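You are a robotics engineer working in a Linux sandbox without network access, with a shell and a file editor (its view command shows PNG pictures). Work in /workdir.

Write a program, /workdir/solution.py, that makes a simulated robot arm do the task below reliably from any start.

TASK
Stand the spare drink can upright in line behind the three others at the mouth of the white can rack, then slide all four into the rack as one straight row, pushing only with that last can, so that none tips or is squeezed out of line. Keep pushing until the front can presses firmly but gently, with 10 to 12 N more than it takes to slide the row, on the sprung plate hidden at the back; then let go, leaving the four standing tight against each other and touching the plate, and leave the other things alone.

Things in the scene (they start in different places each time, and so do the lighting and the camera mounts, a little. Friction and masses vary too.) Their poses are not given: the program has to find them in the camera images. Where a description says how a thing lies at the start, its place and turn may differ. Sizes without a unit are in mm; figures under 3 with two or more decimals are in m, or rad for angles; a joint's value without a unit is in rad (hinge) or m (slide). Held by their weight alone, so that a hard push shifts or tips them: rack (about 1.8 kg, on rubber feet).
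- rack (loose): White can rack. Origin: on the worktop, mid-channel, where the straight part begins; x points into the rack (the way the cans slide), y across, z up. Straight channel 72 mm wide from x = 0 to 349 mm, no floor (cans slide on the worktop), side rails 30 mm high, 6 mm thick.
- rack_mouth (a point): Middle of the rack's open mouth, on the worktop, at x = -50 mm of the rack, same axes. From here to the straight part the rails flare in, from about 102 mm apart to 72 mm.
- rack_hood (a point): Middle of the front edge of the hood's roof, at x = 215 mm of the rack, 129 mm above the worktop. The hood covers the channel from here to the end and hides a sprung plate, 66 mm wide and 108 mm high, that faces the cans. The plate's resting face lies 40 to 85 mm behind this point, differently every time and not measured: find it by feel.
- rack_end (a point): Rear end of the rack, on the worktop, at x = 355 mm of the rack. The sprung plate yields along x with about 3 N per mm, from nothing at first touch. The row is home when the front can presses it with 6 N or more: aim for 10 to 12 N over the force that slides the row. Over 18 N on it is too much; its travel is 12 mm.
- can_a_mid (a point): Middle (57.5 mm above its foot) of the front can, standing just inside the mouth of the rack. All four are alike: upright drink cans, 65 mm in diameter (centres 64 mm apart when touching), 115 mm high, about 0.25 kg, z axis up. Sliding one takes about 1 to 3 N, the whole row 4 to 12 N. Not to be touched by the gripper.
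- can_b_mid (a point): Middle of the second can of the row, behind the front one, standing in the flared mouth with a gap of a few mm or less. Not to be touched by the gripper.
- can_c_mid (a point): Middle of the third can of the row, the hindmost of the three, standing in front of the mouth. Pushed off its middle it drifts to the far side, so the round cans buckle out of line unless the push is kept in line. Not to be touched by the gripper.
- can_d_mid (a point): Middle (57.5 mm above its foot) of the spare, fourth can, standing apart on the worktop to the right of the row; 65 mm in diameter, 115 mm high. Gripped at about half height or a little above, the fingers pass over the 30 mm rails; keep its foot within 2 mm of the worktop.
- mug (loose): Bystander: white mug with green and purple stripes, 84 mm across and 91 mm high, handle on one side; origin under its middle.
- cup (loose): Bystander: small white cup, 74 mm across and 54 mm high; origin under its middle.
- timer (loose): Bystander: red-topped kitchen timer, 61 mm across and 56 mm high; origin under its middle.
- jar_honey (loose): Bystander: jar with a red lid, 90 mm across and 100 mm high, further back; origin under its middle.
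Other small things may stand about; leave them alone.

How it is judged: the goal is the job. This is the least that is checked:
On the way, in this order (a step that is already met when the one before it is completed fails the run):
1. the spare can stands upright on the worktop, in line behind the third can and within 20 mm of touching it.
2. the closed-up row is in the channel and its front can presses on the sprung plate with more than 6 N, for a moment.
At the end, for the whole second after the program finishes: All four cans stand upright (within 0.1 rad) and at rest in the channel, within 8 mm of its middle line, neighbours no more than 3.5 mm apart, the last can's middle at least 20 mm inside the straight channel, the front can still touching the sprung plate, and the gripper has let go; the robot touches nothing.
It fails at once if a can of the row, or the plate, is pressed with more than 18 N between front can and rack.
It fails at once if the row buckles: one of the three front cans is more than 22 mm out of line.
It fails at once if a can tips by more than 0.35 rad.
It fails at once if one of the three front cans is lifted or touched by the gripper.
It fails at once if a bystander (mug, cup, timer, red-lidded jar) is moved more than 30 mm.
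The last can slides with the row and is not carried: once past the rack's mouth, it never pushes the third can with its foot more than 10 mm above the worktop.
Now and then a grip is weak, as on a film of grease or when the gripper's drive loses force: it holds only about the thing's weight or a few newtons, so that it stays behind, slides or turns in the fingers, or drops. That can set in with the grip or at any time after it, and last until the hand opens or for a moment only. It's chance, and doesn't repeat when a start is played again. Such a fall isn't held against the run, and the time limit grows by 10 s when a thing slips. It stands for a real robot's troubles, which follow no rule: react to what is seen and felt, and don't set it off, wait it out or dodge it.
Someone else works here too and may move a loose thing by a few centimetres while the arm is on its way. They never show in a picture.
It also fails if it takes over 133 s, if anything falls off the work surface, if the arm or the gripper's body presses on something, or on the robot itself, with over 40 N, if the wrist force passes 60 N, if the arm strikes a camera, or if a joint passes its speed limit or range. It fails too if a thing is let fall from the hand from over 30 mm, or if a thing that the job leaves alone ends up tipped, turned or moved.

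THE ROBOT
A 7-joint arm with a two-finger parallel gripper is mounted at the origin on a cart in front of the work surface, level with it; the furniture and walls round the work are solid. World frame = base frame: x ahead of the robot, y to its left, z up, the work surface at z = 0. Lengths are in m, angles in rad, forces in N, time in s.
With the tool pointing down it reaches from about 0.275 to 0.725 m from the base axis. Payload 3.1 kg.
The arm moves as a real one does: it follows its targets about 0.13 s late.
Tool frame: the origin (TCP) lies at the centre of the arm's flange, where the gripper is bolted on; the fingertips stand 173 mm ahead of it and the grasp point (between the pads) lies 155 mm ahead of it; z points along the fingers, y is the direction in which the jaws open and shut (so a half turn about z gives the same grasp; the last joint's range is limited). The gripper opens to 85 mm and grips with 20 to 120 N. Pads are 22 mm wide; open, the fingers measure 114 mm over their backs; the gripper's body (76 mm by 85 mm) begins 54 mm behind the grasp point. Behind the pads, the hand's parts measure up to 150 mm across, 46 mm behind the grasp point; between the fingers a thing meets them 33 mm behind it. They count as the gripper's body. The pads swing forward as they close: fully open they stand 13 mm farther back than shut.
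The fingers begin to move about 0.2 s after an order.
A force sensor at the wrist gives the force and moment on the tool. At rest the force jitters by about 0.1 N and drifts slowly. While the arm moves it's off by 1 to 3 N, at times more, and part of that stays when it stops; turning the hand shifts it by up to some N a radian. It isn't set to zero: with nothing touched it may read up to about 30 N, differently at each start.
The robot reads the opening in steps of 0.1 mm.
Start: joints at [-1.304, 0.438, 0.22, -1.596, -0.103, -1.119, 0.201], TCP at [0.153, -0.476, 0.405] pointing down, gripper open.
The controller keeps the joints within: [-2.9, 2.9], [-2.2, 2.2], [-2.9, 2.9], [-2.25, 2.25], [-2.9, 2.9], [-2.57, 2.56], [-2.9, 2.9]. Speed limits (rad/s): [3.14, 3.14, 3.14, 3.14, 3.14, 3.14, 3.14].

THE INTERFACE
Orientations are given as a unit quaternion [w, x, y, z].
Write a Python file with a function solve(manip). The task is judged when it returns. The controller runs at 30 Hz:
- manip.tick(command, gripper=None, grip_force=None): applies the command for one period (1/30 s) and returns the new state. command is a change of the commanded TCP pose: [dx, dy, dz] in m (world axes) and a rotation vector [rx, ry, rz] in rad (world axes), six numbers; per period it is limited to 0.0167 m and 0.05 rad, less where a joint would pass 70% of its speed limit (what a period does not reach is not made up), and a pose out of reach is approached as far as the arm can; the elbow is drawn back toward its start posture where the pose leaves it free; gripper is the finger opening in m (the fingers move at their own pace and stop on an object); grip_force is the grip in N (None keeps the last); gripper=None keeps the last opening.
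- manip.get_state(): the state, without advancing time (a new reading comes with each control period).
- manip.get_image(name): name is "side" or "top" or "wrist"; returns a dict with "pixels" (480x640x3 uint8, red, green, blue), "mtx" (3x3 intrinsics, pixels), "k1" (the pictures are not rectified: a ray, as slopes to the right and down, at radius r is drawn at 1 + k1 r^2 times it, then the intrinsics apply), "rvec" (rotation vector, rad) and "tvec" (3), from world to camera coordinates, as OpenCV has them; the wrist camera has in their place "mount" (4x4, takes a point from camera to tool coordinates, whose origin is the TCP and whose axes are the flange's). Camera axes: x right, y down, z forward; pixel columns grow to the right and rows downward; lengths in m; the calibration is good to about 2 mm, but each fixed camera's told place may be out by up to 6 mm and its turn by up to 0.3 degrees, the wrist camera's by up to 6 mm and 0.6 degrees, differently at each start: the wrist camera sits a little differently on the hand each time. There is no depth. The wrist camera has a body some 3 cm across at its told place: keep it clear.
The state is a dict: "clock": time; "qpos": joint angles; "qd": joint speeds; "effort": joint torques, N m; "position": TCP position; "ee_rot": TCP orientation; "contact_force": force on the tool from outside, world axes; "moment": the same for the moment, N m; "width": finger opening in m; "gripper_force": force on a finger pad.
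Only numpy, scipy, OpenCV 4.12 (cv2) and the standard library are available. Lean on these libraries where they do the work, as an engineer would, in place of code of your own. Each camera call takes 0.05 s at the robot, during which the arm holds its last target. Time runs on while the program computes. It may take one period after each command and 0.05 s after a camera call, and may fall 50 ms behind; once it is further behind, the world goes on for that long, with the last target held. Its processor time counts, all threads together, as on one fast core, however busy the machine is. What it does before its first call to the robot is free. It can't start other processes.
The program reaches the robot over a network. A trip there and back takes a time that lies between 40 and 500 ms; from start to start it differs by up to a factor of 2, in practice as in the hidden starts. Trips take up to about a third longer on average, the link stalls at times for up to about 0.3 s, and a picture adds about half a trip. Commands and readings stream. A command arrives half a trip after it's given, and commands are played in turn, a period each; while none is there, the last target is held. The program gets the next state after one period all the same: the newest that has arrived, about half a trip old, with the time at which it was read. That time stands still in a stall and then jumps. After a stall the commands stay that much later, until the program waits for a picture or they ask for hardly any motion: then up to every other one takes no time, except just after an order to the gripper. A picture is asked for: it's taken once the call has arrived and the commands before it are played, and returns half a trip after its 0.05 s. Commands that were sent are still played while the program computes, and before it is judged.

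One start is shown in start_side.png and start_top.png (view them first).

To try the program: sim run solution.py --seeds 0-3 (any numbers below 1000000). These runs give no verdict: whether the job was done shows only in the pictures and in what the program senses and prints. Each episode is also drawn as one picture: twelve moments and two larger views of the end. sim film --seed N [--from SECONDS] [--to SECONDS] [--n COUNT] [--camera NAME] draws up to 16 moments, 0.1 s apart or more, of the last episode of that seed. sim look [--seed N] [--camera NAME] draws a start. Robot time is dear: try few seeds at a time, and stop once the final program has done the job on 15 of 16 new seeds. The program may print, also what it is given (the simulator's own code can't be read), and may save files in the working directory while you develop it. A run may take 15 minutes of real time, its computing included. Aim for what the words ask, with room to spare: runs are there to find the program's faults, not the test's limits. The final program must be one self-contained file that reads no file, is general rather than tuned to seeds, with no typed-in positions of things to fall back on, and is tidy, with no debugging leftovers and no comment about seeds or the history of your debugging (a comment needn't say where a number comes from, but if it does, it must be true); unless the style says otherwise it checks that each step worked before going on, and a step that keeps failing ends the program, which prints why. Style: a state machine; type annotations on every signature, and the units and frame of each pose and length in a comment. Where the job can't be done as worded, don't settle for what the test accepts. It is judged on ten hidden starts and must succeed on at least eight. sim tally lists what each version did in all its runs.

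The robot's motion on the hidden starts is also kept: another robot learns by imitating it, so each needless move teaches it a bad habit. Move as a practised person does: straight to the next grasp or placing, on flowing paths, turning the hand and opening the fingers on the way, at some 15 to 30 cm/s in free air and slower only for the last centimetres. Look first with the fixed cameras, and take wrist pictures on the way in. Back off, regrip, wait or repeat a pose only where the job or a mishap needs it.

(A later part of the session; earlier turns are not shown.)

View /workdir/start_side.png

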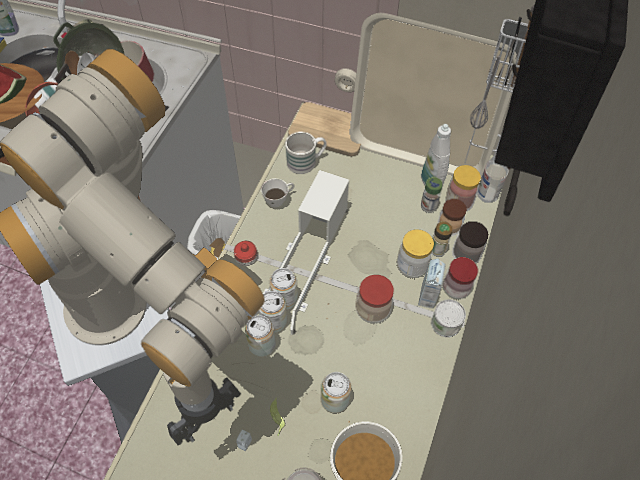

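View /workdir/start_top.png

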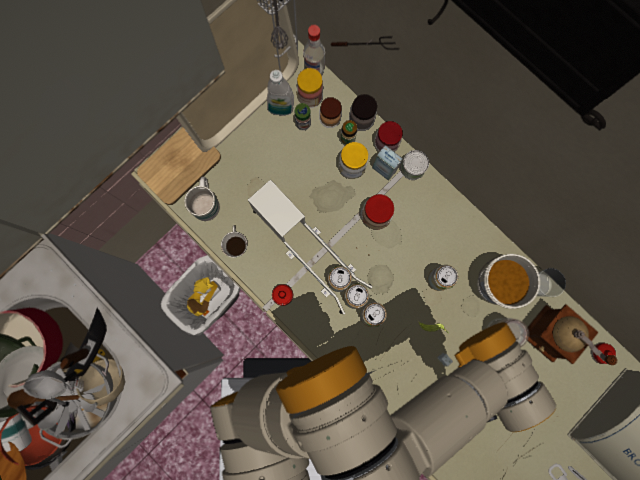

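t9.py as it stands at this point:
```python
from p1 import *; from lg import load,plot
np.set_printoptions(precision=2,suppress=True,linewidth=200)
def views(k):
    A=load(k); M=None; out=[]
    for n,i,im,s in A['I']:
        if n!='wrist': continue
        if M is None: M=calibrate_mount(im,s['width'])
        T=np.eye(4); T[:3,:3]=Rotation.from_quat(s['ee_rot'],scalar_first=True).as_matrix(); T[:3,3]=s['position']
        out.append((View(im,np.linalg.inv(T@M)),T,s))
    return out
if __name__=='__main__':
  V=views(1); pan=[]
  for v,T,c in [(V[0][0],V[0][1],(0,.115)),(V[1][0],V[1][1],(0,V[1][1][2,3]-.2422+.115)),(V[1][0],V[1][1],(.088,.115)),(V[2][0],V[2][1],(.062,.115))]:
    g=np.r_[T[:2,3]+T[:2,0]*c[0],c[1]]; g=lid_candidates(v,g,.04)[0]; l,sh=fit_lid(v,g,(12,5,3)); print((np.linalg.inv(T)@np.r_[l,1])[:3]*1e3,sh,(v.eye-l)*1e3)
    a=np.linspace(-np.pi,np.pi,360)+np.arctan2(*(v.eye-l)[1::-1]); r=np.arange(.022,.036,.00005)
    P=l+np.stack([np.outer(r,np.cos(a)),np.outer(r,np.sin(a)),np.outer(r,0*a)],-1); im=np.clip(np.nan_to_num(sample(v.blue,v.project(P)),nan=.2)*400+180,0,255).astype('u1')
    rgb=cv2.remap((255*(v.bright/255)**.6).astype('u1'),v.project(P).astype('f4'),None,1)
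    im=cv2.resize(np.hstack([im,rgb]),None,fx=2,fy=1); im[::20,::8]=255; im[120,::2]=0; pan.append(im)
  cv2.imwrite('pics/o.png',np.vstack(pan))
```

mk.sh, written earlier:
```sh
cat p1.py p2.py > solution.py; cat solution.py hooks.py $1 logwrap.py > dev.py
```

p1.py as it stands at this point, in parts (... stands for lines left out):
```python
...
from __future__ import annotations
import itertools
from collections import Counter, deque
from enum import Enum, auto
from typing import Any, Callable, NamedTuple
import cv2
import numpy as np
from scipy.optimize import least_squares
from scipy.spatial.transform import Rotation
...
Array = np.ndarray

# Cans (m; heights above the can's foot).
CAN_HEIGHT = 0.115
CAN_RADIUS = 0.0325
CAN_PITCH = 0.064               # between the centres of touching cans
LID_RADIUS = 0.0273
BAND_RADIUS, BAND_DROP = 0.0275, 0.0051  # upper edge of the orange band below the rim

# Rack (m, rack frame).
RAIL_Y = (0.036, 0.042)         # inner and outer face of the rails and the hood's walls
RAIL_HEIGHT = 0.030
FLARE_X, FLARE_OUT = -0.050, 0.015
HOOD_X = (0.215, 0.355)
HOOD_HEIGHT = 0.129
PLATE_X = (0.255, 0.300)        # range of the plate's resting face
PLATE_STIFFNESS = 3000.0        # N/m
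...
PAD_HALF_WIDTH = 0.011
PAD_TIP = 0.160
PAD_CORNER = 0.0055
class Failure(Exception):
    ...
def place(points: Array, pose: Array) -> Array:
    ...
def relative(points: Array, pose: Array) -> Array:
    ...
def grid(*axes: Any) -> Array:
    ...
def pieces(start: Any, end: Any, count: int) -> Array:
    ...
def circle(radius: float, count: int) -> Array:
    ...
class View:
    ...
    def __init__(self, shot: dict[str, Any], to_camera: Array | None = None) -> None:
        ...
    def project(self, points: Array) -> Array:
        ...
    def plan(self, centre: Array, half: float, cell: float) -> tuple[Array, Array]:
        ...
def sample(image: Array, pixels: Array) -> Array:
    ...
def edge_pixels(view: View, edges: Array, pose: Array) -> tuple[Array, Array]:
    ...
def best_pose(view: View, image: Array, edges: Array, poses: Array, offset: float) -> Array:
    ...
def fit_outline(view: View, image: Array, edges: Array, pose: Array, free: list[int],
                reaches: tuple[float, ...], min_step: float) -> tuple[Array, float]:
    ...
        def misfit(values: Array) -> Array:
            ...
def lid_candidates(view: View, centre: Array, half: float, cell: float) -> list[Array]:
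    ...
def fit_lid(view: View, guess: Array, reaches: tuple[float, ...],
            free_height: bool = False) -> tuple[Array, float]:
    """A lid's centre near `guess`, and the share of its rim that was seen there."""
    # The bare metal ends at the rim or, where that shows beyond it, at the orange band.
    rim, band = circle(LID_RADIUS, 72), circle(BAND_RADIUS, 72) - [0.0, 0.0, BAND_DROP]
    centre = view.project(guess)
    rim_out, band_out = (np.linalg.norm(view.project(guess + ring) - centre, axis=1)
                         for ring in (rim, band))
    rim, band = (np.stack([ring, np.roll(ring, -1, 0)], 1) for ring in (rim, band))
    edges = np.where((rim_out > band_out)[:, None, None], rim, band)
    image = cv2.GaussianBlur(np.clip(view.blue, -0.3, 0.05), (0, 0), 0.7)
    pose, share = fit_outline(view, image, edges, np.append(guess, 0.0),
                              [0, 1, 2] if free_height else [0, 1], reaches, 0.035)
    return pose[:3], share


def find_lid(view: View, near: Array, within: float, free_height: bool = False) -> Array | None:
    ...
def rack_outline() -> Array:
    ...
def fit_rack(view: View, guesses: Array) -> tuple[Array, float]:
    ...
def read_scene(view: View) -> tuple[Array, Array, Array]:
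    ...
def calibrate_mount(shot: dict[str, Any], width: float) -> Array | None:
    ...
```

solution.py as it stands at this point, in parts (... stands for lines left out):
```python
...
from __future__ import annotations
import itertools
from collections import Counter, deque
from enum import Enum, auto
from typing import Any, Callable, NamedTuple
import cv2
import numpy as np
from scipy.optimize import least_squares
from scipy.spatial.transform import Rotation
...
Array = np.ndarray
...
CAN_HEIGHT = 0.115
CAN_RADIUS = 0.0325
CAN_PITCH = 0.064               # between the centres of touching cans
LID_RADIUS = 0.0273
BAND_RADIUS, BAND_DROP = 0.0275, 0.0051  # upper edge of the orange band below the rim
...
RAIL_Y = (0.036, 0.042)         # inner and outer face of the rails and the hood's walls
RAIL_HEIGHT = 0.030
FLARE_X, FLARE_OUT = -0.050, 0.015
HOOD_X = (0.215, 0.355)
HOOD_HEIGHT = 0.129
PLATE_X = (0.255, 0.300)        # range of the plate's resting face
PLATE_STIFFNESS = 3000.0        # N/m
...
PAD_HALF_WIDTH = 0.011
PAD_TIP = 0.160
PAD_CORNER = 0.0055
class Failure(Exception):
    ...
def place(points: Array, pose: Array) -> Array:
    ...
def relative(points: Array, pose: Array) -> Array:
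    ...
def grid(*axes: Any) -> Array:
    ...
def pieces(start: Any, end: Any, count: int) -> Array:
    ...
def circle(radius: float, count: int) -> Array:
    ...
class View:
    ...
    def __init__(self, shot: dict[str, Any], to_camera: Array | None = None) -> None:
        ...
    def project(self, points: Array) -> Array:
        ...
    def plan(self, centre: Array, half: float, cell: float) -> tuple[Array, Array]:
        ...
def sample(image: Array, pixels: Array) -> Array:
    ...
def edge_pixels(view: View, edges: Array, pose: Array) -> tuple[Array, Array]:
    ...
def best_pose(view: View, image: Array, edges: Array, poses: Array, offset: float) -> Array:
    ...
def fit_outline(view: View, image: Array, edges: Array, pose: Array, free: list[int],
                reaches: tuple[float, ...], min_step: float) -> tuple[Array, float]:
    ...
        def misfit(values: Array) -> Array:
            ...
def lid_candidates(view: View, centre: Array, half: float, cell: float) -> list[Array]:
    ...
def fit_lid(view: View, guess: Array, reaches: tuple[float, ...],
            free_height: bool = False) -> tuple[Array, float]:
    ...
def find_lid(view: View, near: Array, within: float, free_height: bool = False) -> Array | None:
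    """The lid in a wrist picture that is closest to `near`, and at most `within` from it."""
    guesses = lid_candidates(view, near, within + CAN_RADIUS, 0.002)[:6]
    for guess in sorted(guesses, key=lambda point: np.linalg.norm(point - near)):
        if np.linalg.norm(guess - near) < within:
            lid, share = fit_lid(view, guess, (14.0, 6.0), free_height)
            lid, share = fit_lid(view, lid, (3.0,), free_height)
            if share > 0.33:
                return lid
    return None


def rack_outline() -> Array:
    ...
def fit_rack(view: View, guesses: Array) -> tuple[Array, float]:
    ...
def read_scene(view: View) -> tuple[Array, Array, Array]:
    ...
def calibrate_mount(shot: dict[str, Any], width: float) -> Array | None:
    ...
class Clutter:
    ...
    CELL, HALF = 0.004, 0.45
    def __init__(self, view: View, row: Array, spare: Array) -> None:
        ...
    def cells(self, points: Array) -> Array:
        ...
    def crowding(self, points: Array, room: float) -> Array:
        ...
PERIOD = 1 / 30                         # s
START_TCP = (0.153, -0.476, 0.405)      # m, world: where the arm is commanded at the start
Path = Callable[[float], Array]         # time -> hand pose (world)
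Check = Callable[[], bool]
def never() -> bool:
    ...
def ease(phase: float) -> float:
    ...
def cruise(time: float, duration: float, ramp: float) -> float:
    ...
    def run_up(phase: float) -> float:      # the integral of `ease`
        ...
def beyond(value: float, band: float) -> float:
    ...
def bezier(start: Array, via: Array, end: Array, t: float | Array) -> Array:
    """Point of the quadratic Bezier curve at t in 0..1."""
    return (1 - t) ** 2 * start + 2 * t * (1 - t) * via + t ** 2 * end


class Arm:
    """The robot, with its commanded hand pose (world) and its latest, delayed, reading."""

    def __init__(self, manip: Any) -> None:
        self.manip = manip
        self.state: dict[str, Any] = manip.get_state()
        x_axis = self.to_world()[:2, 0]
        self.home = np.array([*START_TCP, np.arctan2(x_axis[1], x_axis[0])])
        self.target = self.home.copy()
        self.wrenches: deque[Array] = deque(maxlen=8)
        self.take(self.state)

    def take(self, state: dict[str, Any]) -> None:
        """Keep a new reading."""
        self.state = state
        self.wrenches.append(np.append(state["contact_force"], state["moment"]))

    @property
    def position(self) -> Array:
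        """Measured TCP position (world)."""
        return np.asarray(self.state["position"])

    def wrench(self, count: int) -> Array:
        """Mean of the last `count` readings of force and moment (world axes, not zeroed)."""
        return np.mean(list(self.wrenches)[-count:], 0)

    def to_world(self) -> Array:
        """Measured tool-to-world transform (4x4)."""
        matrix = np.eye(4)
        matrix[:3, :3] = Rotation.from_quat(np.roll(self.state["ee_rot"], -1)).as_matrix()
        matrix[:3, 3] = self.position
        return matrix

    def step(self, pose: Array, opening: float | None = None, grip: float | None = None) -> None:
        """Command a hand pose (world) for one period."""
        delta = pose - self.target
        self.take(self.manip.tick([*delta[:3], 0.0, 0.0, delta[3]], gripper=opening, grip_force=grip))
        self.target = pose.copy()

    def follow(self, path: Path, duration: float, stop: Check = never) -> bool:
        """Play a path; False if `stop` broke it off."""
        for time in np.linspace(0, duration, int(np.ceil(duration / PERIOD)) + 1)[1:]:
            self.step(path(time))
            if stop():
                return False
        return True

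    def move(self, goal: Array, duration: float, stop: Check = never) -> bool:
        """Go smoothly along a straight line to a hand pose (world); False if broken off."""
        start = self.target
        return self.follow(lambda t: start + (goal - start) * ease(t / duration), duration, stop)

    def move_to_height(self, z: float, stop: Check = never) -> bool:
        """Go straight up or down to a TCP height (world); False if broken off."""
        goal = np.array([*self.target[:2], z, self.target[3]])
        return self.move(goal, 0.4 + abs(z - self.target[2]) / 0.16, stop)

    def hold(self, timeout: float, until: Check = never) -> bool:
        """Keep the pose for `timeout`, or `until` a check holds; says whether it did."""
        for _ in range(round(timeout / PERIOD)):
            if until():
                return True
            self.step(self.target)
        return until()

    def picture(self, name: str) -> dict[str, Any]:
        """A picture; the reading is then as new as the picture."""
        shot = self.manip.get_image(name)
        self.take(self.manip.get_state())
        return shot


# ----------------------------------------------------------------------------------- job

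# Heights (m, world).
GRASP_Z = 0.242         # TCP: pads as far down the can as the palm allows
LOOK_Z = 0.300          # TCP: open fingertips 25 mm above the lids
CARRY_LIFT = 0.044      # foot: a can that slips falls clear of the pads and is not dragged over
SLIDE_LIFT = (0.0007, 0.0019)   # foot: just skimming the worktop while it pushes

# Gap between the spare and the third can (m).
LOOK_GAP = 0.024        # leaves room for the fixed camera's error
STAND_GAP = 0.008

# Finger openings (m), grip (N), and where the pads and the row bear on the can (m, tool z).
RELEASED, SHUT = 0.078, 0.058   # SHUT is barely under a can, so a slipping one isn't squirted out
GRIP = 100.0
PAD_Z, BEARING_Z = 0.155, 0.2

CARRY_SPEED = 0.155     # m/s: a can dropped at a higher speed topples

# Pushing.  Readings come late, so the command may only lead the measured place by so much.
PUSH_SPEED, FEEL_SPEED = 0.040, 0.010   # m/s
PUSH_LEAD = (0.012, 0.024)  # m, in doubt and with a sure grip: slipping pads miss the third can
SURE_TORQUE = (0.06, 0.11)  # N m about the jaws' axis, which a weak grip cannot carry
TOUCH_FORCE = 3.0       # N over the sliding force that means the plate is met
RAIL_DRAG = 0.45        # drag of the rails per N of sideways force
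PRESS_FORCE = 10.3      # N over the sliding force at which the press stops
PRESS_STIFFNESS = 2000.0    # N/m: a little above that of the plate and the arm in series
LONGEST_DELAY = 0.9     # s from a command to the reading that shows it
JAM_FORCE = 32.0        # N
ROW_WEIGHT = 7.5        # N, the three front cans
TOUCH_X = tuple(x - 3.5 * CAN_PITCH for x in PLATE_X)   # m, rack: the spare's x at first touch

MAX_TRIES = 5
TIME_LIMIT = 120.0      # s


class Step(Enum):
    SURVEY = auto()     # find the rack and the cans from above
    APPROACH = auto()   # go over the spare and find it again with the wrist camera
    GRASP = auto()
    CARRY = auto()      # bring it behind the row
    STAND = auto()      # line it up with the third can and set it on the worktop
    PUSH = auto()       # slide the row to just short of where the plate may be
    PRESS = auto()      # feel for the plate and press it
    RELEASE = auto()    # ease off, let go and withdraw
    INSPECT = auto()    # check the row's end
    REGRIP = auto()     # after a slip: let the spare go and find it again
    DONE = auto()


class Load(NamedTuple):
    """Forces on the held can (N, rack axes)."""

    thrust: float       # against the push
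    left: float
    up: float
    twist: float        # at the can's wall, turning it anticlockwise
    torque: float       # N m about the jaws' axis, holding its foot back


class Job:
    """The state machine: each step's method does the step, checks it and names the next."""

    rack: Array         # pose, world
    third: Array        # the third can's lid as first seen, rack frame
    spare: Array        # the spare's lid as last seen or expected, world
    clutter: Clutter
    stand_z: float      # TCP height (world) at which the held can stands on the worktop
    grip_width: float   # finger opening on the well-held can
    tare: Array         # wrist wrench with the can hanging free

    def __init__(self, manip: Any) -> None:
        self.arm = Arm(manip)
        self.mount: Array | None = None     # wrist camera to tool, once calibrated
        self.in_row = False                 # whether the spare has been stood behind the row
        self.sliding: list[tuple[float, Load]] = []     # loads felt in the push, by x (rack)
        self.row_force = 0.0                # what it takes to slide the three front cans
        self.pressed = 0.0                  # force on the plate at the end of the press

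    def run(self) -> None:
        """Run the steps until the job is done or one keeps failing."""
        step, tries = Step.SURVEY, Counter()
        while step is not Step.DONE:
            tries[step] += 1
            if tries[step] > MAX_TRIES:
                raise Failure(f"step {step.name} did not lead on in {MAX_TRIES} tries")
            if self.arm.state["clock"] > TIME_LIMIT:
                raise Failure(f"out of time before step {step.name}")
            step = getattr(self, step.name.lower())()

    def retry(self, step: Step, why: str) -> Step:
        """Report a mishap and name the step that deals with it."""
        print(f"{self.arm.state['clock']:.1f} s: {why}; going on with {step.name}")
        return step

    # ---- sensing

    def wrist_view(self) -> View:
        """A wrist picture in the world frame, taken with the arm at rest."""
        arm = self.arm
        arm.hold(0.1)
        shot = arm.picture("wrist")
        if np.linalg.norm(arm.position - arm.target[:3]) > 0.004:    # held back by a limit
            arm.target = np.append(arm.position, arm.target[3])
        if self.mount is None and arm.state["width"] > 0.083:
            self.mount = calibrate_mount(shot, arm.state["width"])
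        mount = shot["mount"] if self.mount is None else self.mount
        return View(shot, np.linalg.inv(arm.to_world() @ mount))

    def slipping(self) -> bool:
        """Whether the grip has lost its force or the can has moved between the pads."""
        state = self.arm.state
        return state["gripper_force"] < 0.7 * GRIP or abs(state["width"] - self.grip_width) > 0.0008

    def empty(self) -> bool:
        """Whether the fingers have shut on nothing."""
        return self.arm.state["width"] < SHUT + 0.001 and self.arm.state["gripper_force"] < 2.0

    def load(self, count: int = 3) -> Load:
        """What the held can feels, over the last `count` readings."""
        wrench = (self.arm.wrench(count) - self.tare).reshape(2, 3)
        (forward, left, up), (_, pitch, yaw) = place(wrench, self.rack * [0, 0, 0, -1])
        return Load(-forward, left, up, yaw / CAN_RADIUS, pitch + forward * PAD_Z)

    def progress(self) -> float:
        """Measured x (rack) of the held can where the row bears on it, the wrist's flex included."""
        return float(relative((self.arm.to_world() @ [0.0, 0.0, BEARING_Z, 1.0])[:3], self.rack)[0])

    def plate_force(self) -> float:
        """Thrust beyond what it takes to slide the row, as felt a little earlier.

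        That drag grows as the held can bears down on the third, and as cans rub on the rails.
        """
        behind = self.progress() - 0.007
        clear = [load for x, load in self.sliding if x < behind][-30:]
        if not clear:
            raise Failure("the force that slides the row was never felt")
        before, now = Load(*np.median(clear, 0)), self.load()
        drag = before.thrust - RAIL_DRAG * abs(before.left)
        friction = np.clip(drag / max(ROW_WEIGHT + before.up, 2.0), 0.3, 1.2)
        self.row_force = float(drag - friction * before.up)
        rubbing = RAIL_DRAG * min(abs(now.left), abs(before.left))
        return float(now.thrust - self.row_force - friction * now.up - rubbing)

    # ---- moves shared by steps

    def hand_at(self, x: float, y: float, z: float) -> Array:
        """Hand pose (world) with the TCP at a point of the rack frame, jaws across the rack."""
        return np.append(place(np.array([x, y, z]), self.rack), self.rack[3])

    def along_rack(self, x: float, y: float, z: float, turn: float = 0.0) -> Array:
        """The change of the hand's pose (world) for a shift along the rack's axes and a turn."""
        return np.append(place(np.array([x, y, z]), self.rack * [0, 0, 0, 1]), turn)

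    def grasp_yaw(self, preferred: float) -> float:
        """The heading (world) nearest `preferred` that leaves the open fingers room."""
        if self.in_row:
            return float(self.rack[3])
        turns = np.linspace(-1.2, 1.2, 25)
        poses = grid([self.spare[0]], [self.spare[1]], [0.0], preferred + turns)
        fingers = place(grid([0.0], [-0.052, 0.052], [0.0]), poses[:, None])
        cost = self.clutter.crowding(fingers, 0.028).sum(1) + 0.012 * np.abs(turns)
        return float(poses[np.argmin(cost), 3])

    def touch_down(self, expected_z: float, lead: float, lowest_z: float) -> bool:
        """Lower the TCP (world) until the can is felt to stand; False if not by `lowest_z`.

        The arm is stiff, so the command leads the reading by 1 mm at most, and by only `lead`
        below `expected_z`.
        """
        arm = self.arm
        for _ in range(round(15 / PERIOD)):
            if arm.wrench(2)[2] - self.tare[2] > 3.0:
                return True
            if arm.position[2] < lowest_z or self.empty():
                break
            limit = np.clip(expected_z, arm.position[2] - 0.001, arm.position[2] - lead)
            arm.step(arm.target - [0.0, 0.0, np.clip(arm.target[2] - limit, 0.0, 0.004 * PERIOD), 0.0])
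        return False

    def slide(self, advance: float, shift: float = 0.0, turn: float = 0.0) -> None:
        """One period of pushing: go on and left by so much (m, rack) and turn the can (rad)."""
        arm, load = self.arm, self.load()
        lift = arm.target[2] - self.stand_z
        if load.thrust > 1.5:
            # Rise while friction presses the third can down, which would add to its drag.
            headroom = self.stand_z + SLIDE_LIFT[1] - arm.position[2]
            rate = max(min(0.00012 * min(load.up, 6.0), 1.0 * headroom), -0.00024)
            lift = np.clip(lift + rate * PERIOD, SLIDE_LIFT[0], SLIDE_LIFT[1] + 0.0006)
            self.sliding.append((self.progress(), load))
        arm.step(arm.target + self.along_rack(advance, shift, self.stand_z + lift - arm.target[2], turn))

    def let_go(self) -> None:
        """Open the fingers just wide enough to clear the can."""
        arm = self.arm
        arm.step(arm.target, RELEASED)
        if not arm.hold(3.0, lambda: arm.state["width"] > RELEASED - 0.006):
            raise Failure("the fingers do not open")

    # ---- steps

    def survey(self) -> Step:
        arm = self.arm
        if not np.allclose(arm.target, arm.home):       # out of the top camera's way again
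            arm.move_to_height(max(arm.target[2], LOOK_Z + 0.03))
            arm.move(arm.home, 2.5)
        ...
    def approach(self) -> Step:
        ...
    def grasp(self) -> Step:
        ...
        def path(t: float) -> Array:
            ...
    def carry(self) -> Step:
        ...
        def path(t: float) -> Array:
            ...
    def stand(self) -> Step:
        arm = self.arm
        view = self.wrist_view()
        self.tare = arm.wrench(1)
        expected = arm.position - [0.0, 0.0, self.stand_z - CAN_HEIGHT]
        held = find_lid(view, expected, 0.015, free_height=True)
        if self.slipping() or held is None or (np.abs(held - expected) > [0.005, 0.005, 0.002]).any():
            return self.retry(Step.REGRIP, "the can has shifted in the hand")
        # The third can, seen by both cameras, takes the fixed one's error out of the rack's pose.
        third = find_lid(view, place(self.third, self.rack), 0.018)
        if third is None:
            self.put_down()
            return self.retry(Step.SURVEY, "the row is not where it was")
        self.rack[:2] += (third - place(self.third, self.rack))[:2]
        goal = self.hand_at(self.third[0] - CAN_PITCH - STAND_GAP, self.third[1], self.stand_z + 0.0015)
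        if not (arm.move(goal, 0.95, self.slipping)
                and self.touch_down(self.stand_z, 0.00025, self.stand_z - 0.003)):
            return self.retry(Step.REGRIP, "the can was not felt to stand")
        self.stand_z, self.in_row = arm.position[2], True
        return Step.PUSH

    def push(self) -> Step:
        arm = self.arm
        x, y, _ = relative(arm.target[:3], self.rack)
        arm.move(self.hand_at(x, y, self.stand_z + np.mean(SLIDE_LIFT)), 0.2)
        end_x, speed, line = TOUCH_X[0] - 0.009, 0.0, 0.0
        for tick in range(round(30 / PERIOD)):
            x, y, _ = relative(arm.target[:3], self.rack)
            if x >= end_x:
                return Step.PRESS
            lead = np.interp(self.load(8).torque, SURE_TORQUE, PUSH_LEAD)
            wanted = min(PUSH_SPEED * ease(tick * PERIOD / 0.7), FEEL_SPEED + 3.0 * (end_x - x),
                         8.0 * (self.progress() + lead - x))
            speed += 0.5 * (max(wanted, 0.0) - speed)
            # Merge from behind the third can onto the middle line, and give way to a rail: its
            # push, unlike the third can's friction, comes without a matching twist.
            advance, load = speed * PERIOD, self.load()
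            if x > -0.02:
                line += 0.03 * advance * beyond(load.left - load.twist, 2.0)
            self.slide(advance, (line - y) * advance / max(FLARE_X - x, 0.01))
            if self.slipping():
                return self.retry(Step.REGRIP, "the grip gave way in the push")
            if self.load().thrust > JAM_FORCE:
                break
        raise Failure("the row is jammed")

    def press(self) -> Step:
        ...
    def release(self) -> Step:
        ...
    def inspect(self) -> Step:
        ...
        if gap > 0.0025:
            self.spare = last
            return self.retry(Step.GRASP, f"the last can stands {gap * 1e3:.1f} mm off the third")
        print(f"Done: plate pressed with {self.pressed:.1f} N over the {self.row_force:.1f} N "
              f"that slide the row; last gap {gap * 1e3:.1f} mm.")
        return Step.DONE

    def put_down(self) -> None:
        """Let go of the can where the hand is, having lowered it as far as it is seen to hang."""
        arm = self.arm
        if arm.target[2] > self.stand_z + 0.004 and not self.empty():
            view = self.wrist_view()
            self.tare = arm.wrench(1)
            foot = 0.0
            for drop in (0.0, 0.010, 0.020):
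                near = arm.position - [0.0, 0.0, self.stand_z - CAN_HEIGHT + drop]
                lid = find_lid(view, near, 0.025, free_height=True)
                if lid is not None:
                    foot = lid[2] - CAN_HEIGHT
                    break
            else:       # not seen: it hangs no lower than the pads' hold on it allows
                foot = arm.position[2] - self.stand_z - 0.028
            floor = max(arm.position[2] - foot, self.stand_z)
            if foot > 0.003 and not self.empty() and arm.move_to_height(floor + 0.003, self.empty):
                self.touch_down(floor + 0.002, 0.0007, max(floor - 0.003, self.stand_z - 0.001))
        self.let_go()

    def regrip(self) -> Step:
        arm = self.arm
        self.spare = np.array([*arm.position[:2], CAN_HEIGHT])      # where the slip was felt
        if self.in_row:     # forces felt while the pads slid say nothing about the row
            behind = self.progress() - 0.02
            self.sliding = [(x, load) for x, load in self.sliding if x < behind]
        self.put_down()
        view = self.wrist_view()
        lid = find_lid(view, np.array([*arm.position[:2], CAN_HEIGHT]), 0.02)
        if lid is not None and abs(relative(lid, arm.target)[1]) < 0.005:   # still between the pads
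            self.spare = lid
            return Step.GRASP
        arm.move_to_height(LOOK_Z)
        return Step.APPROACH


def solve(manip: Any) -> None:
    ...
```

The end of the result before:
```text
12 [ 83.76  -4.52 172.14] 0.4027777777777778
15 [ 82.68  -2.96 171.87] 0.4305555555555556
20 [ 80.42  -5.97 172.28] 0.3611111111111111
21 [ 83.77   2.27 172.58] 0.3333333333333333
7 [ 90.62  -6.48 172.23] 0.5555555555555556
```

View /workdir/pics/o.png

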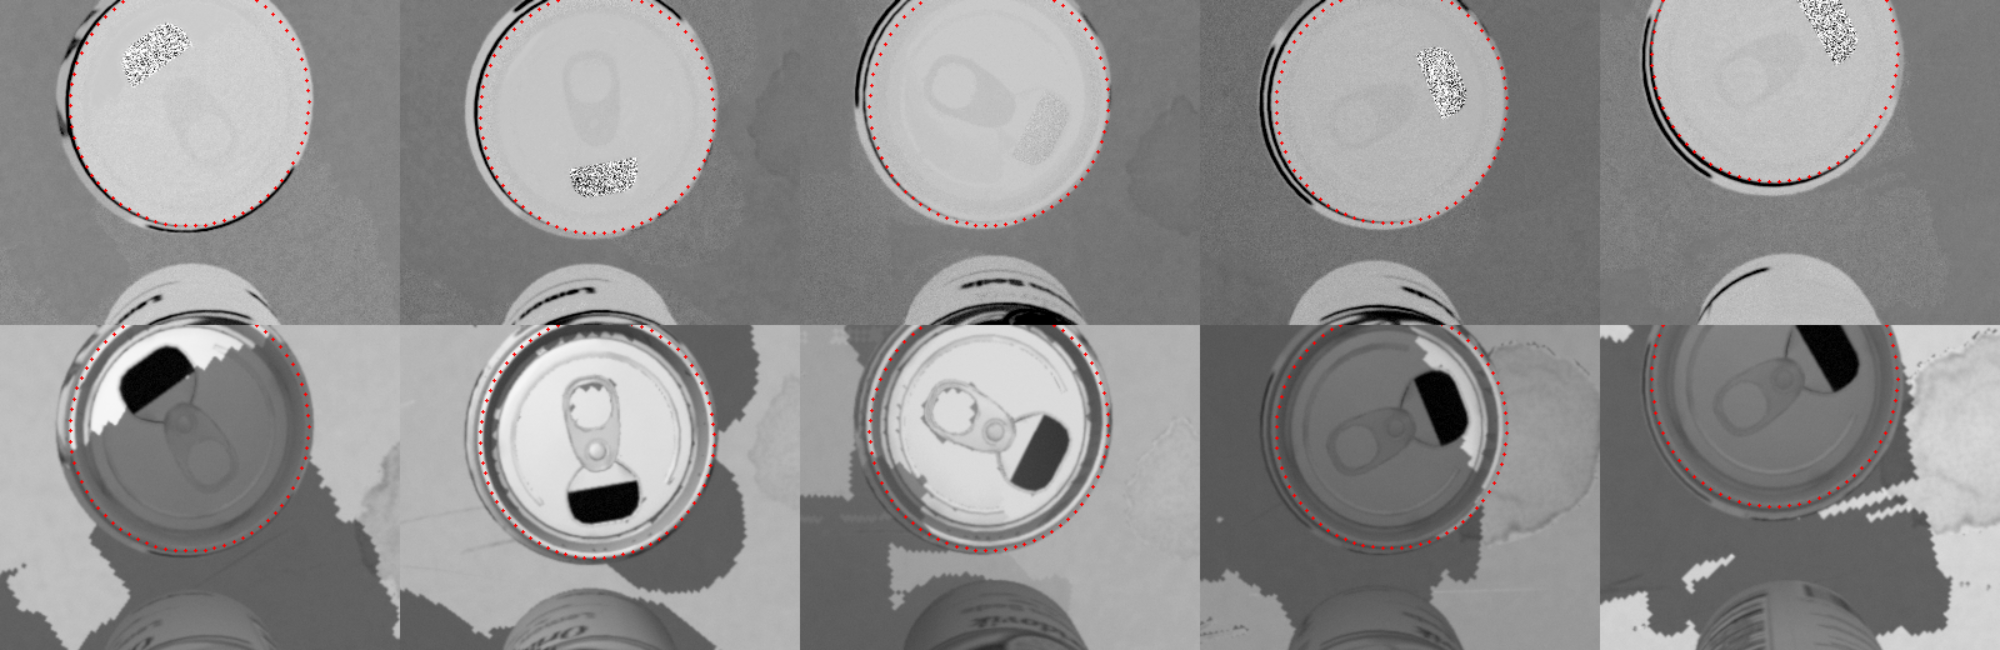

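```bash
cd /workdir; python3 - <<'E'
s=open('p1.py').read()
a=s.index("    # The bare metal ends"); b=s.index("    image = cv2.GaussianBlur(np.clip(view.blue, -0.3")
s=s[:a]+'''    # The pale top ends at the orange band where that shows, else at the rim or the shoulder.
    rings = np.array([circle(radius, 72) - [0.0, 0.0, drop]
                      for radius, drop in ((LID_RADIUS, 0.0), BAND_TOP, BAND_MIDDLE, SHOULDER)])
    rim, top, middle, shoulder = np.linalg.norm(view.project(guess + rings) - view.project(guess), axis=-1)
    choice = np.select([top > rim, middle > rim, shoulder > rim], [1, 0, 3], 0)
    edges = np.stack([rings, np.roll(rings, -1, 1)], 2)[choice, np.arange(72)]
'''+s[b:]
a=s.index("BAND_RADIUS, BAND_DROP ="); b=s.index("\n",a)
s=s[:a]+'''BAND_TOP = (0.0275, 0.0051)     # radius and depth below the rim: the orange band on the neck
BAND_MIDDLE = (0.0285, 0.0068)
SHOULDER = (0.0322, 0.016)      # where the neck meets the wall'''+s[b:]
open('p1.py','w').write(s)
E
cat > t16.py <<'E'
import p1; from t9 import *
S=[]
for k in (7,8,11,12,15,16,17,18,19,20,21,27,29):
    V=[x for x in views(k) if .28<x[1][2,3]<.29 and x[2]['gripper_force']>50]; v,T,s=V[-1]; S.append((v,T,lid_candidates(v,np.r_[T[:2,3]+.088*T[:2,0],.115],.05,.002)[0]))
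def ev():
    o=[]
    for v,T,g in S:
        l,_=fit_lid(v,g,(14,6)); l,sh=fit_lid(v,l,(3,)); o.append(sh)
    return np.array(o)
for sh in ((.0322,.014),(.0322,.016),(.0322,.018),(.0322,.02),(.0305,.010),(.0305,.012),(.0312,.013)):
    p1.SHOULDER=sh; o=ev(); print(sh,o.min().round(2),o.mean().round(2))
E
python3 t16.py
```

```text
(0.0322, 0.014) 0.51 0.62
(0.0322, 0.016) 0.6 0.65
(0.0322, 0.018) 0.49 0.55
(0.0322, 0.02) 0.42 0.54
(0.0305, 0.01) 0.51 0.58
(0.0305, 0.012) 0.46 0.54
(0.0312, 0.013) 0.5 0.58
```

```bash
cd /workdir; sed -i 's/if share > 0.33:/if share > 0.38:/' p1.py; python3 - <<'E'
s=open('p2.py').read()
def rep(a,b):
    global s
    assert a in s,a
    s=s.replace(a,b)
rep('''        """Whether the fingers have shut on nothing."""
        return self.arm.state["width"] < SHUT + 0.001 and self.arm.state["gripper_force"] < 2.0''','''        """Whether the pads bear on nothing."""
        return self.arm.state["gripper_force"] < 1.5''')
rep("MAX_TRIES = 5","MAX_TRIES = 8")
rep('''        x, y, _ = relative(arm.target[:3], self.rack)
        arm.move(self.hand_at(x, y, self.stand_z + np.mean(SLIDE_LIFT)), 0.2)
''','''        if not self.lift_off():
            return self.retry(Step.REGRIP, "the can's weight did not come onto the hand")
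''')
rep('''    def slide(self''','''    def lift_off(self) -> bool:
        """Take the can's weight off the worktop, where its foot would dig in; says whether it did."""
        arm = self.arm
        x, y, _ = relative(arm.target[:3], self.rack)
        arm.move(self.hand_at(x, y, self.stand_z + SLIDE_LIFT[0]), 0.1)
        top = self.hand_at(x, y, self.stand_z + HIGHEST_LIFT)
        start, duration = arm.target, 2.5
        arm.follow(lambda t: start + (top - start) * t / duration, duration,
                   lambda: self.load(2).up < 4.0 or self.slipping())
        return not self.slipping() and self.load(2).up < 12.0

    def slide(self''')
rep("rate = max(min(0.00012 * min(load.up, 6.0), 1.0 * headroom), -0.00024)","rate = min(0.00012 * np.clip(load.up, -2.0, 6.0), 0.8 * headroom)")
rep("SLIDE_LIFT[0], SLIDE_LIFT[1] + 0.0006)","SLIDE_LIFT[0], HIGHEST_LIFT)")
rep("skimming the worktop while it pushes\n","skimming the worktop while it pushes\nHIGHEST_LIFT = 0.0035   # the most that is commanded for that, as the loaded arm sags\n")
a=s.index("    def put_down"); b=s.index("    def regrip")
pd='''    def put_down(self) -> None:
        """Let go of the can where the hand is, having lowered it as far as it hangs."""
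        arm = self.arm
        if arm.target[2] > self.stand_z + 0.005 and not self.empty():
            view = self.wrist_view()
            self.tare = arm.wrench(1)
            # TCP heights between which the foot meets the worktop, the can having slid down.
            highest, lowest = self.stand_z + 0.033, self.stand_z - 0.001
            for slid in (0.0, 0.010, 0.020):
                near = arm.position - [0.0, 0.0, self.stand_z - CAN_HEIGHT + slid]
                lid = find_lid(view, near, 0.015, free_height=True)
                if lid is not None:
                    floor = arm.position[2] - (lid[2] - CAN_HEIGHT)
                    highest, lowest = max(floor, lowest) + 0.005, max(floor - 0.003, lowest)
                    break
            if not self.empty() and (arm.target[2] < highest or arm.move_to_height(highest, self.empty)):
                self.touch_down(lowest, lowest + 0.0003)
        self.let_go()

'''
s=s[:a]+s[b:]
rep("    # ---- steps\n",pd+"    # ---- steps\n")
rep("expected_z: float, lead: float, lowest_z","expected_z: float, lowest_z")
rep("arm.position[2] - lead)","arm.position[2] - 0.00025)")
rep("and by only `lead`\n        below `expected_z`.","and by a quarter\n        of that below `expected_z`.")
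rep("self.touch_down(self.stand_z, 0.00025, ","self.touch_down(self.stand_z, ")
open('p2.py','w').write(s)
E
sh mk.sh; sed -n '/^# ---.* job/,$p' solution.py; awk 'length>100{print FILENAME":"FNR": "length}' solution.py
```

```text
# ----------------------------------------------------------------------------------- job

# Heights (m, world).
GRASP_Z = 0.242         # TCP: pads as far down the can as the palm allows
LOOK_Z = 0.300          # TCP: open fingertips 25 mm above the lids
CARRY_LIFT = 0.044      # foot: a can that slips falls clear of the pads and is not dragged over
SLIDE_LIFT = (0.0007, 0.0019)   # foot: just skimming the worktop while it pushes
HIGHEST_LIFT = 0.0035   # the most that is commanded for that, as the loaded arm sags

# Gap between the spare and the third can (m).
LOOK_GAP = 0.024        # leaves room for the fixed camera's error
STAND_GAP = 0.008

# Finger openings (m), grip (N), and where the pads and the row bear on the can (m, tool z).
RELEASED, SHUT = 0.078, 0.058   # SHUT is barely under a can, so a slipping one isn't squirted out
GRIP = 100.0
PAD_Z, BEARING_Z = 0.155, 0.2

CARRY_SPEED = 0.155     # m/s: a can dropped at a higher speed topples

# Pushing.  Readings come late, so the command may only lead the measured place by so much.
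PUSH_SPEED, FEEL_SPEED = 0.040, 0.010   # m/s
PUSH_LEAD = (0.012, 0.024)  # m, in doubt and with a sure grip: slipping pads miss the third can
SURE_TORQUE = (0.06, 0.11)  # N m about the jaws' axis, which a weak grip cannot carry
TOUCH_FORCE = 3.0       # N over the sliding force that means the plate is met
RAIL_DRAG = 0.45        # drag of the rails per N of sideways force
PRESS_FORCE = 10.3      # N over the sliding force at which the press stops
PRESS_STIFFNESS = 2000.0    # N/m: a little above that of the plate and the arm in series
LONGEST_DELAY = 0.9     # s from a command to the reading that shows it
JAM_FORCE = 32.0        # N
ROW_WEIGHT = 7.5        # N, the three front cans
TOUCH_X = tuple(x - 3.5 * CAN_PITCH for x in PLATE_X)   # m, rack: the spare's x at first touch

MAX_TRIES = 8
TIME_LIMIT = 120.0      # s


class Step(Enum):
    SURVEY = auto()     # find the rack and the cans from above
    APPROACH = auto()   # go over the spare and find it again with the wrist camera
    GRASP = auto()
    CARRY = auto()      # bring it behind the row
    STAND = auto()      # line it up with the third can and set it on the worktop
    PUSH = auto()       # slide the row to just short of where the plate may be
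    PRESS = auto()      # feel for the plate and press it
    RELEASE = auto()    # ease off, let go and withdraw
    INSPECT = auto()    # check the row's end
    REGRIP = auto()     # after a slip: let the spare go and find it again
    DONE = auto()


class Load(NamedTuple):
    """Forces on the held can (N, rack axes)."""

    thrust: float       # against the push
    left: float
    up: float
    twist: float        # at the can's wall, turning it anticlockwise
    torque: float       # N m about the jaws' axis, holding its foot back


class Job:
    """The state machine: each step's method does the step, checks it and names the next."""

    rack: Array         # pose, world
    third: Array        # the third can's lid as first seen, rack frame
    spare: Array        # the spare's lid as last seen or expected, world
    clutter: Clutter
    stand_z: float      # TCP height (world) at which the held can stands on the worktop
    grip_width: float   # finger opening on the well-held can
    tare: Array         # wrist wrench with the can hanging free

    def __init__(self, manip: Any) -> None:
        self.arm = Arm(manip)
        self.mount: Array | None = None     # wrist camera to tool, once calibrated
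        self.in_row = False                 # whether the spare has been stood behind the row
        self.sliding: list[tuple[float, Load]] = []     # loads felt in the push, by x (rack)
        self.row_force = 0.0                # what it takes to slide the three front cans
        self.pressed = 0.0                  # force on the plate at the end of the press

    def run(self) -> None:
        """Run the steps until the job is done or one keeps failing."""
        step, tries = Step.SURVEY, Counter()
        while step is not Step.DONE:
            tries[step] += 1
            if tries[step] > MAX_TRIES:
                raise Failure(f"step {step.name} did not lead on in {MAX_TRIES} tries")
            if self.arm.state["clock"] > TIME_LIMIT:
                raise Failure(f"out of time before step {step.name}")
            step = getattr(self, step.name.lower())()

    def retry(self, step: Step, why: str) -> Step:
        """Report a mishap and name the step that deals with it."""
        print(f"{self.arm.state['clock']:.1f} s: {why}; going on with {step.name}")
        return step

    # ---- sensing

    def wrist_view(self) -> View:
        """A wrist picture in the world frame, taken with the arm at rest."""
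        arm = self.arm
        arm.hold(0.1)
        shot = arm.picture("wrist")
        if np.linalg.norm(arm.position - arm.target[:3]) > 0.004:    # held back by a limit
            arm.target = np.append(arm.position, arm.target[3])
        if self.mount is None and arm.state["width"] > 0.083:
            self.mount = calibrate_mount(shot, arm.state["width"])
        mount = shot["mount"] if self.mount is None else self.mount
        return View(shot, np.linalg.inv(arm.to_world() @ mount))

    def slipping(self) -> bool:
        """Whether the grip has lost its force or the can has moved between the pads."""
        state = self.arm.state
        return state["gripper_force"] < 0.7 * GRIP or abs(state["width"] - self.grip_width) > 0.0008

    def empty(self) -> bool:
        """Whether the pads bear on nothing."""
        return self.arm.state["gripper_force"] < 1.5

    def load(self, count: int = 3) -> Load:
        """What the held can feels, over the last `count` readings."""
        wrench = (self.arm.wrench(count) - self.tare).reshape(2, 3)
        (forward, left, up), (_, pitch, yaw) = place(wrench, self.rack * [0, 0, 0, -1])
        return Load(-forward, left, up, yaw / CAN_RADIUS, pitch + forward * PAD_Z)

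    def progress(self) -> float:
        """Measured x (rack) of the held can where the row bears on it, the wrist's flex included."""
        return float(relative((self.arm.to_world() @ [0.0, 0.0, BEARING_Z, 1.0])[:3], self.rack)[0])

    def plate_force(self) -> float:
        """Thrust beyond what it takes to slide the row, as felt a little earlier.

        That drag grows as the held can bears down on the third, and as cans rub on the rails.
        """
        behind = self.progress() - 0.007
        clear = [load for x, load in self.sliding if x < behind][-30:]
        if not clear:
            raise Failure("the force that slides the row was never felt")
        before, now = Load(*np.median(clear, 0)), self.load()
        drag = before.thrust - RAIL_DRAG * abs(before.left)
        friction = np.clip(drag / max(ROW_WEIGHT + before.up, 2.0), 0.3, 1.2)
        self.row_force = float(drag - friction * before.up)
        rubbing = RAIL_DRAG * min(abs(now.left), abs(before.left))
        return float(now.thrust - self.row_force - friction * now.up - rubbing)

    # ---- moves shared by steps

    def hand_at(self, x: float, y: float, z: float) -> Array:
        """Hand pose (world) with the TCP at a point of the rack frame, jaws across the rack."""
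        return np.append(place(np.array([x, y, z]), self.rack), self.rack[3])

    def along_rack(self, x: float, y: float, z: float, turn: float = 0.0) -> Array:
        """The change of the hand's pose (world) for a shift along the rack's axes and a turn."""
        return np.append(place(np.array([x, y, z]), self.rack * [0, 0, 0, 1]), turn)

    def grasp_yaw(self, preferred: float) -> float:
        """The heading (world) nearest `preferred` that leaves the open fingers room."""
        if self.in_row:
            return float(self.rack[3])
        turns = np.linspace(-1.2, 1.2, 25)
        poses = grid([self.spare[0]], [self.spare[1]], [0.0], preferred + turns)
        fingers = place(grid([0.0], [-0.052, 0.052], [0.0]), poses[:, None])
        cost = self.clutter.crowding(fingers, 0.028).sum(1) + 0.012 * np.abs(turns)
        return float(poses[np.argmin(cost), 3])

    def touch_down(self, expected_z: float, lowest_z: float) -> bool:
        """Lower the TCP (world) until the can is felt to stand; False if not by `lowest_z`.

        The arm is stiff, so the command leads the reading by 1 mm at most, and by a quarter
        of that below `expected_z`.
        """
        arm = self.arm
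        for _ in range(round(15 / PERIOD)):
            if arm.wrench(2)[2] - self.tare[2] > 3.0:
                return True
            if arm.position[2] < lowest_z or self.empty():
                break
            limit = np.clip(expected_z, arm.position[2] - 0.001, arm.position[2] - 0.00025)
            arm.step(arm.target - [0.0, 0.0, np.clip(arm.target[2] - limit, 0.0, 0.004 * PERIOD), 0.0])
        return False

    def lift_off(self) -> bool:
        """Take the can's weight off the worktop, where its foot would dig in; says whether it did."""
        arm = self.arm
        x, y, _ = relative(arm.target[:3], self.rack)
        arm.move(self.hand_at(x, y, self.stand_z + SLIDE_LIFT[0]), 0.1)
        top = self.hand_at(x, y, self.stand_z + HIGHEST_LIFT)
        start, duration = arm.target, 2.5
        arm.follow(lambda t: start + (top - start) * t / duration, duration,
                   lambda: self.load(2).up < 4.0 or self.slipping())
        return not self.slipping() and self.load(2).up < 12.0

    def slide(self, advance: float, shift: float = 0.0, turn: float = 0.0) -> None:
        """One period of pushing: go on and left by so much (m, rack) and turn the can (rad)."""
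        arm, load = self.arm, self.load()
        lift = arm.target[2] - self.stand_z
        if load.thrust > 1.5:
            # Rise while friction presses the third can down, which would add to its drag.
            headroom = self.stand_z + SLIDE_LIFT[1] - arm.position[2]
            rate = min(0.00012 * np.clip(load.up, -2.0, 6.0), 0.8 * headroom)
            lift = np.clip(lift + rate * PERIOD, SLIDE_LIFT[0], HIGHEST_LIFT)
            self.sliding.append((self.progress(), load))
        arm.step(arm.target + self.along_rack(advance, shift, self.stand_z + lift - arm.target[2], turn))

    def let_go(self) -> None:
        """Open the fingers just wide enough to clear the can."""
        arm = self.arm
        arm.step(arm.target, RELEASED)
        if not arm.hold(3.0, lambda: arm.state["width"] > RELEASED - 0.006):
            raise Failure("the fingers do not open")

    def put_down(self) -> None:
        """Let go of the can where the hand is, having lowered it as far as it hangs."""
        arm = self.arm
        if arm.target[2] > self.stand_z + 0.005 and not self.empty():
            view = self.wrist_view()
            self.tare = arm.wrench(1)
            # TCP heights between which the foot meets the worktop, the can having slid down.
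            highest, lowest = self.stand_z + 0.033, self.stand_z - 0.001
            for slid in (0.0, 0.010, 0.020):
                near = arm.position - [0.0, 0.0, self.stand_z - CAN_HEIGHT + slid]
                lid = find_lid(view, near, 0.015, free_height=True)
                if lid is not None:
                    floor = arm.position[2] - (lid[2] - CAN_HEIGHT)
                    highest, lowest = max(floor, lowest) + 0.005, max(floor - 0.003, lowest)
                    break
            if not self.empty() and (arm.target[2] < highest or arm.move_to_height(highest, self.empty)):
                self.touch_down(lowest, lowest + 0.0003)
        self.let_go()

    # ---- steps

    def survey(self) -> Step:
        arm = self.arm
        if not np.allclose(arm.target, arm.home):       # out of the top camera's way again
            arm.move_to_height(max(arm.target[2], LOOK_Z + 0.03))
            arm.move(arm.home, 2.5)
        view = View(arm.picture("top"))
        try:
            self.rack, row, self.spare = read_scene(view)
        except Failure as failure:
            return self.retry(Step.SURVEY, str(failure))
        self.third = relative(row[2], self.rack)
        self.clutter = Clutter(view, row, self.spare)
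        return Step.APPROACH

    def approach(self) -> Step:
        arm = self.arm
        start = arm.target
        goal = np.array([*self.spare[:2], LOOK_Z, self.grasp_yaw(self.rack[3])])
        via = start + (goal - start) * [0.6, 0.6, 0.0, 0.6]
        duration = max(np.linalg.norm((goal - start)[:3]) / 0.17, abs(goal[3] - start[3]) / 0.85, 0.4)
        arm.follow(lambda t: bezier(start, via, goal, ease(t / duration)), duration)
        lid = find_lid(self.wrist_view(), self.spare, 0.04 if self.in_row else 0.075)
        if lid is None:
            if self.in_row:
                raise Failure("the spare no longer stands at the end of the row")
            return self.retry(Step.SURVEY, "no upright can under the hand")
        self.spare = lid
        return Step.GRASP

    def grasp(self) -> Step:
        arm = self.arm
        start = arm.target
        goal = np.array([*self.spare[:2], GRASP_Z, self.grasp_yaw(start[3])])
        # The fingers are centred on the can by the time they come down to its lid.
        late = max(np.linalg.norm((goal - start)[:2]) / 0.1, abs(goal[3] - start[3]) / 0.8)
        down = 0.4 + abs(goal[2] - start[2]) / 0.14

        def path(t: float) -> Array:
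            across = ease(t / (late + 0.35))
            return start + (goal - start) * [across, across, ease((t - late) / down), across]

        arm.follow(path, late + down)
        arm.step(goal, SHUT, GRIP)
        arm.hold(2.5, lambda: arm.state["width"] < CAN_PITCH)
        arm.hold(0.13)
        self.grip_width, self.stand_z = arm.state["width"], arm.position[2]
        if self.slipping() or not SHUT + 0.002 < self.grip_width < CAN_PITCH:
            return self.retry(Step.REGRIP, "the grip did not take")
        return Step.PUSH if self.in_row else Step.CARRY

    def carry(self) -> Step:
        arm = self.arm
        start = arm.target
        goal = self.hand_at(self.third[0] - CAN_PITCH - LOOK_GAP, self.third[1],
                            self.stand_z + CARRY_LIFT)
        # The shortest even curve on which the can and both fingers keep clear of everything.
        swing = np.arange(-0.16, 0.161, 0.02)
        vias = (start + goal) / 2 + grid(swing, swing, [0.0], [0.0])
        phases = np.linspace(0.0, 1.0, 41)
        curves = bezier(start, vias[:, None], goal, phases[:, None])
        strides = np.linalg.norm(np.diff(curves[..., :2], axis=1), axis=-1)
        crowding = self.clutter.crowding(curves, CAN_RADIUS + 0.022)
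        for y in (-0.042, 0.042):
            crowding += self.clutter.crowding(place(np.array([0.0, y, 0.0]), curves), 0.03)
        best = np.argmin(strides.sum(1) + 8 * strides.std(1) + 6 * (crowding.max(1) + crowding.mean(1)))
        lengths = np.append(0.0, np.cumsum(strides[best]))
        rise, late, ramp = 0.65, 0.35, 0.6      # s: it rises clear before it gathers speed
        duration = ramp + max(lengths[-1] / CARRY_SPEED, abs(goal[3] - start[3]) / 1.0, 0.3)

        def path(t: float) -> Array:
            phase = np.interp(lengths[-1] * cruise(t - late, duration, ramp), lengths, phases)
            pose = bezier(start, vias[best], goal, phase)
            pose[2] = start[2] + (goal[2] - start[2]) * ease(t / rise)
            return pose

        if not arm.follow(path, late + duration, self.slipping):
            return self.retry(Step.REGRIP, "the grip gave way in the carry")
        return Step.STAND

    def stand(self) -> Step:
        arm = self.arm
        view = self.wrist_view()
        self.tare = arm.wrench(1)
        expected = arm.position - [0.0, 0.0, self.stand_z - CAN_HEIGHT]
        held = find_lid(view, expected, 0.015, free_height=True)
        if self.slipping() or held is None or (np.abs(held - expected) > [0.005, 0.005, 0.002]).any():
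            return self.retry(Step.REGRIP, "the can has shifted in the hand")
        # The third can, seen by both cameras, takes the fixed one's error out of the rack's pose.
        third = find_lid(view, place(self.third, self.rack), 0.018)
        if third is None:
            self.put_down()
            return self.retry(Step.SURVEY, "the row is not where it was")
        self.rack[:2] += (third - place(self.third, self.rack))[:2]
        goal = self.hand_at(self.third[0] - CAN_PITCH - STAND_GAP, self.third[1], self.stand_z + 0.0015)
        if not (arm.move(goal, 0.95, self.slipping)
                and self.touch_down(self.stand_z, self.stand_z - 0.003)):
            return self.retry(Step.REGRIP, "the can was not felt to stand")
        self.stand_z, self.in_row = arm.position[2], True
        return Step.PUSH

    def push(self) -> Step:
        arm = self.arm
        if not self.lift_off():
            return self.retry(Step.REGRIP, "the can's weight did not come onto the hand")
        end_x, speed, line = TOUCH_X[0] - 0.009, 0.0, 0.0
        for tick in range(round(30 / PERIOD)):
            x, y, _ = relative(arm.target[:3], self.rack)
            if x >= end_x:
                return Step.PRESS
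            lead = np.interp(self.load(8).torque, SURE_TORQUE, PUSH_LEAD)
            wanted = min(PUSH_SPEED * ease(tick * PERIOD / 0.7), FEEL_SPEED + 3.0 * (end_x - x),
                         8.0 * (self.progress() + lead - x))
            speed += 0.5 * (max(wanted, 0.0) - speed)
            # Merge from behind the third can onto the middle line, and give way to a rail: its
            # push, unlike the third can's friction, comes without a matching twist.
            advance, load = speed * PERIOD, self.load()
            if x > -0.02:
                line += 0.03 * advance * beyond(load.left - load.twist, 2.0)
            self.slide(advance, (line - y) * advance / max(FLARE_X - x, 0.01))
            if self.slipping():
                return self.retry(Step.REGRIP, "the grip gave way in the push")
            if self.load().thrust > JAM_FORCE:
                break
        raise Failure("the row is jammed")

    def press(self) -> Step:
        arm = self.arm
        clocks, sent = [], []
        touch = self.progress()         # the last place where the plate was hardly felt
        for _ in range(round(30 / PERIOD)):
            if self.slipping():
                return self.retry(Step.REGRIP, "the grip gave way in the press")
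            here, self.pressed = self.progress(), self.plate_force()
            if self.pressed > PRESS_FORCE:
                return Step.RELEASE
            if self.pressed < TOUCH_FORCE:
                touch = here
            elif here - touch > PRESS_FORCE / PLATE_STIFFNESS + 0.0025:
                if self.load(8).torque < 2 * SURE_TORQUE[1]:
                    return self.retry(Step.REGRIP, "the pads slide under the plate's force")
                return self.retry(Step.RELEASE, "the rack itself gives way short of the full force")
            if here > TOUCH_X[1] + 0.025:
                raise Failure("no plate was felt")
            # Go no further beyond what the reading shows than the missing force calls for.
            clocks.append(arm.state["clock"])
            sent.append(relative(arm.target[:3], self.rack)[0])
            shown = max(relative(arm.position, self.rack)[0],
                        np.interp(clocks[-1] - LONGEST_DELAY, clocks, sent, left=here))
            limit = shown + (PRESS_FORCE + 1.2 - self.pressed) / PRESS_STIFFNESS
            # Cans that rub on the rails wind each other up like gears and drag at the loose rack:
            # against the plate, let the held one turn with them.
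            turn = 0.0
            if self.pressed > TOUCH_FORCE:
                turned = arm.target[3] - self.rack[3]
                turn = np.clip(0.015 * PERIOD * beyond(self.load().twist, 1.0), -0.2 - turned, 0.2 - turned)
            self.slide(np.clip(0.3 * (limit - sent[-1]), 0.0, FEEL_SPEED * PERIOD), turn=turn)
        raise Failure(f"the press stayed at {self.pressed:.1f} N")

    def release(self) -> Step:
        arm = self.arm
        # Ease off until friction alone holds the row against the plate, so nothing springs back.
        start, back = arm.target, 0.0
        flex = relative(start[:3], self.rack)[0] - self.progress()
        most = flex + max(self.pressed - self.row_force, 0.0) / PLATE_STIFFNESS + 0.0015
        for tick in range(round(4 / PERIOD)):
            thrust = self.load().thrust
            if thrust < 3.5 or back >= most:
                break
            back += min(0.0003 * thrust, 0.005) * ease((tick * PERIOD - 0.15) / 0.3) * PERIOD
            rise = min(0.35 * back, 0.001)      # the hand sags as the arm unwinds
            arm.step(start + self.along_rack(-back, 0.0, rise))
            if self.slipping():
                return self.retry(Step.REGRIP, "the grip gave way under the plate's force")
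        self.let_go()
        arm.move_to_height(LOOK_Z)
        return Step.INSPECT

    def inspect(self) -> Step:
        view = self.wrist_view()
        below = np.array([*self.arm.position[:2], CAN_HEIGHT])
        last = find_lid(view, below, 0.03)
        third = find_lid(view, place(relative(below, self.rack) + [CAN_PITCH, 0, 0], self.rack), 0.03)
        if last is None or third is None:
            raise Failure("the last two cans are not seen upright in the rack")
        gap = np.linalg.norm(third - last) - CAN_PITCH
        if gap > 0.0025:
            self.spare = last
            return self.retry(Step.GRASP, f"the last can stands {gap * 1e3:.1f} mm off the third")
        print(f"Done: plate pressed with {self.pressed:.1f} N over the {self.row_force:.1f} N "
              f"that slide the row; last gap {gap * 1e3:.1f} mm.")
        return Step.DONE

    def regrip(self) -> Step:
        arm = self.arm
        self.spare = np.array([*arm.position[:2], CAN_HEIGHT])      # where the slip was felt
        if self.in_row:     # forces felt while the pads slid say nothing about the row
            behind = self.progress() - 0.02
            self.sliding = [(x, load) for x, load in self.sliding if x < behind]
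        self.put_down()
        view = self.wrist_view()
        lid = find_lid(view, np.array([*arm.position[:2], CAN_HEIGHT]), 0.02)
        if lid is not None and abs(relative(lid, arm.target)[1]) < 0.005:   # still between the pads
            self.spare = lid
            return Step.GRASP
        arm.move_to_height(LOOK_Z)
        return Step.APPROACH


def solve(manip: Any) -> None:
    """Do the job, or print why it had to stop."""
    try:
        Job(manip).run()
    except Failure as failure:
        print(f"Stopped: {failure}.")
solution.py:195: 107
solution.py:310: 102
solution.py:403: 102
solution.py:565: 101
solution.py:617: 103
solution.py:621: 102
solution.py:641: 105
solution.py:665: 105
solution.py:690: 102
solution.py:735: 104
solution.py:756: 102
solution.py:764: 104
solution.py:825: 108
solution.py:852: 102
```

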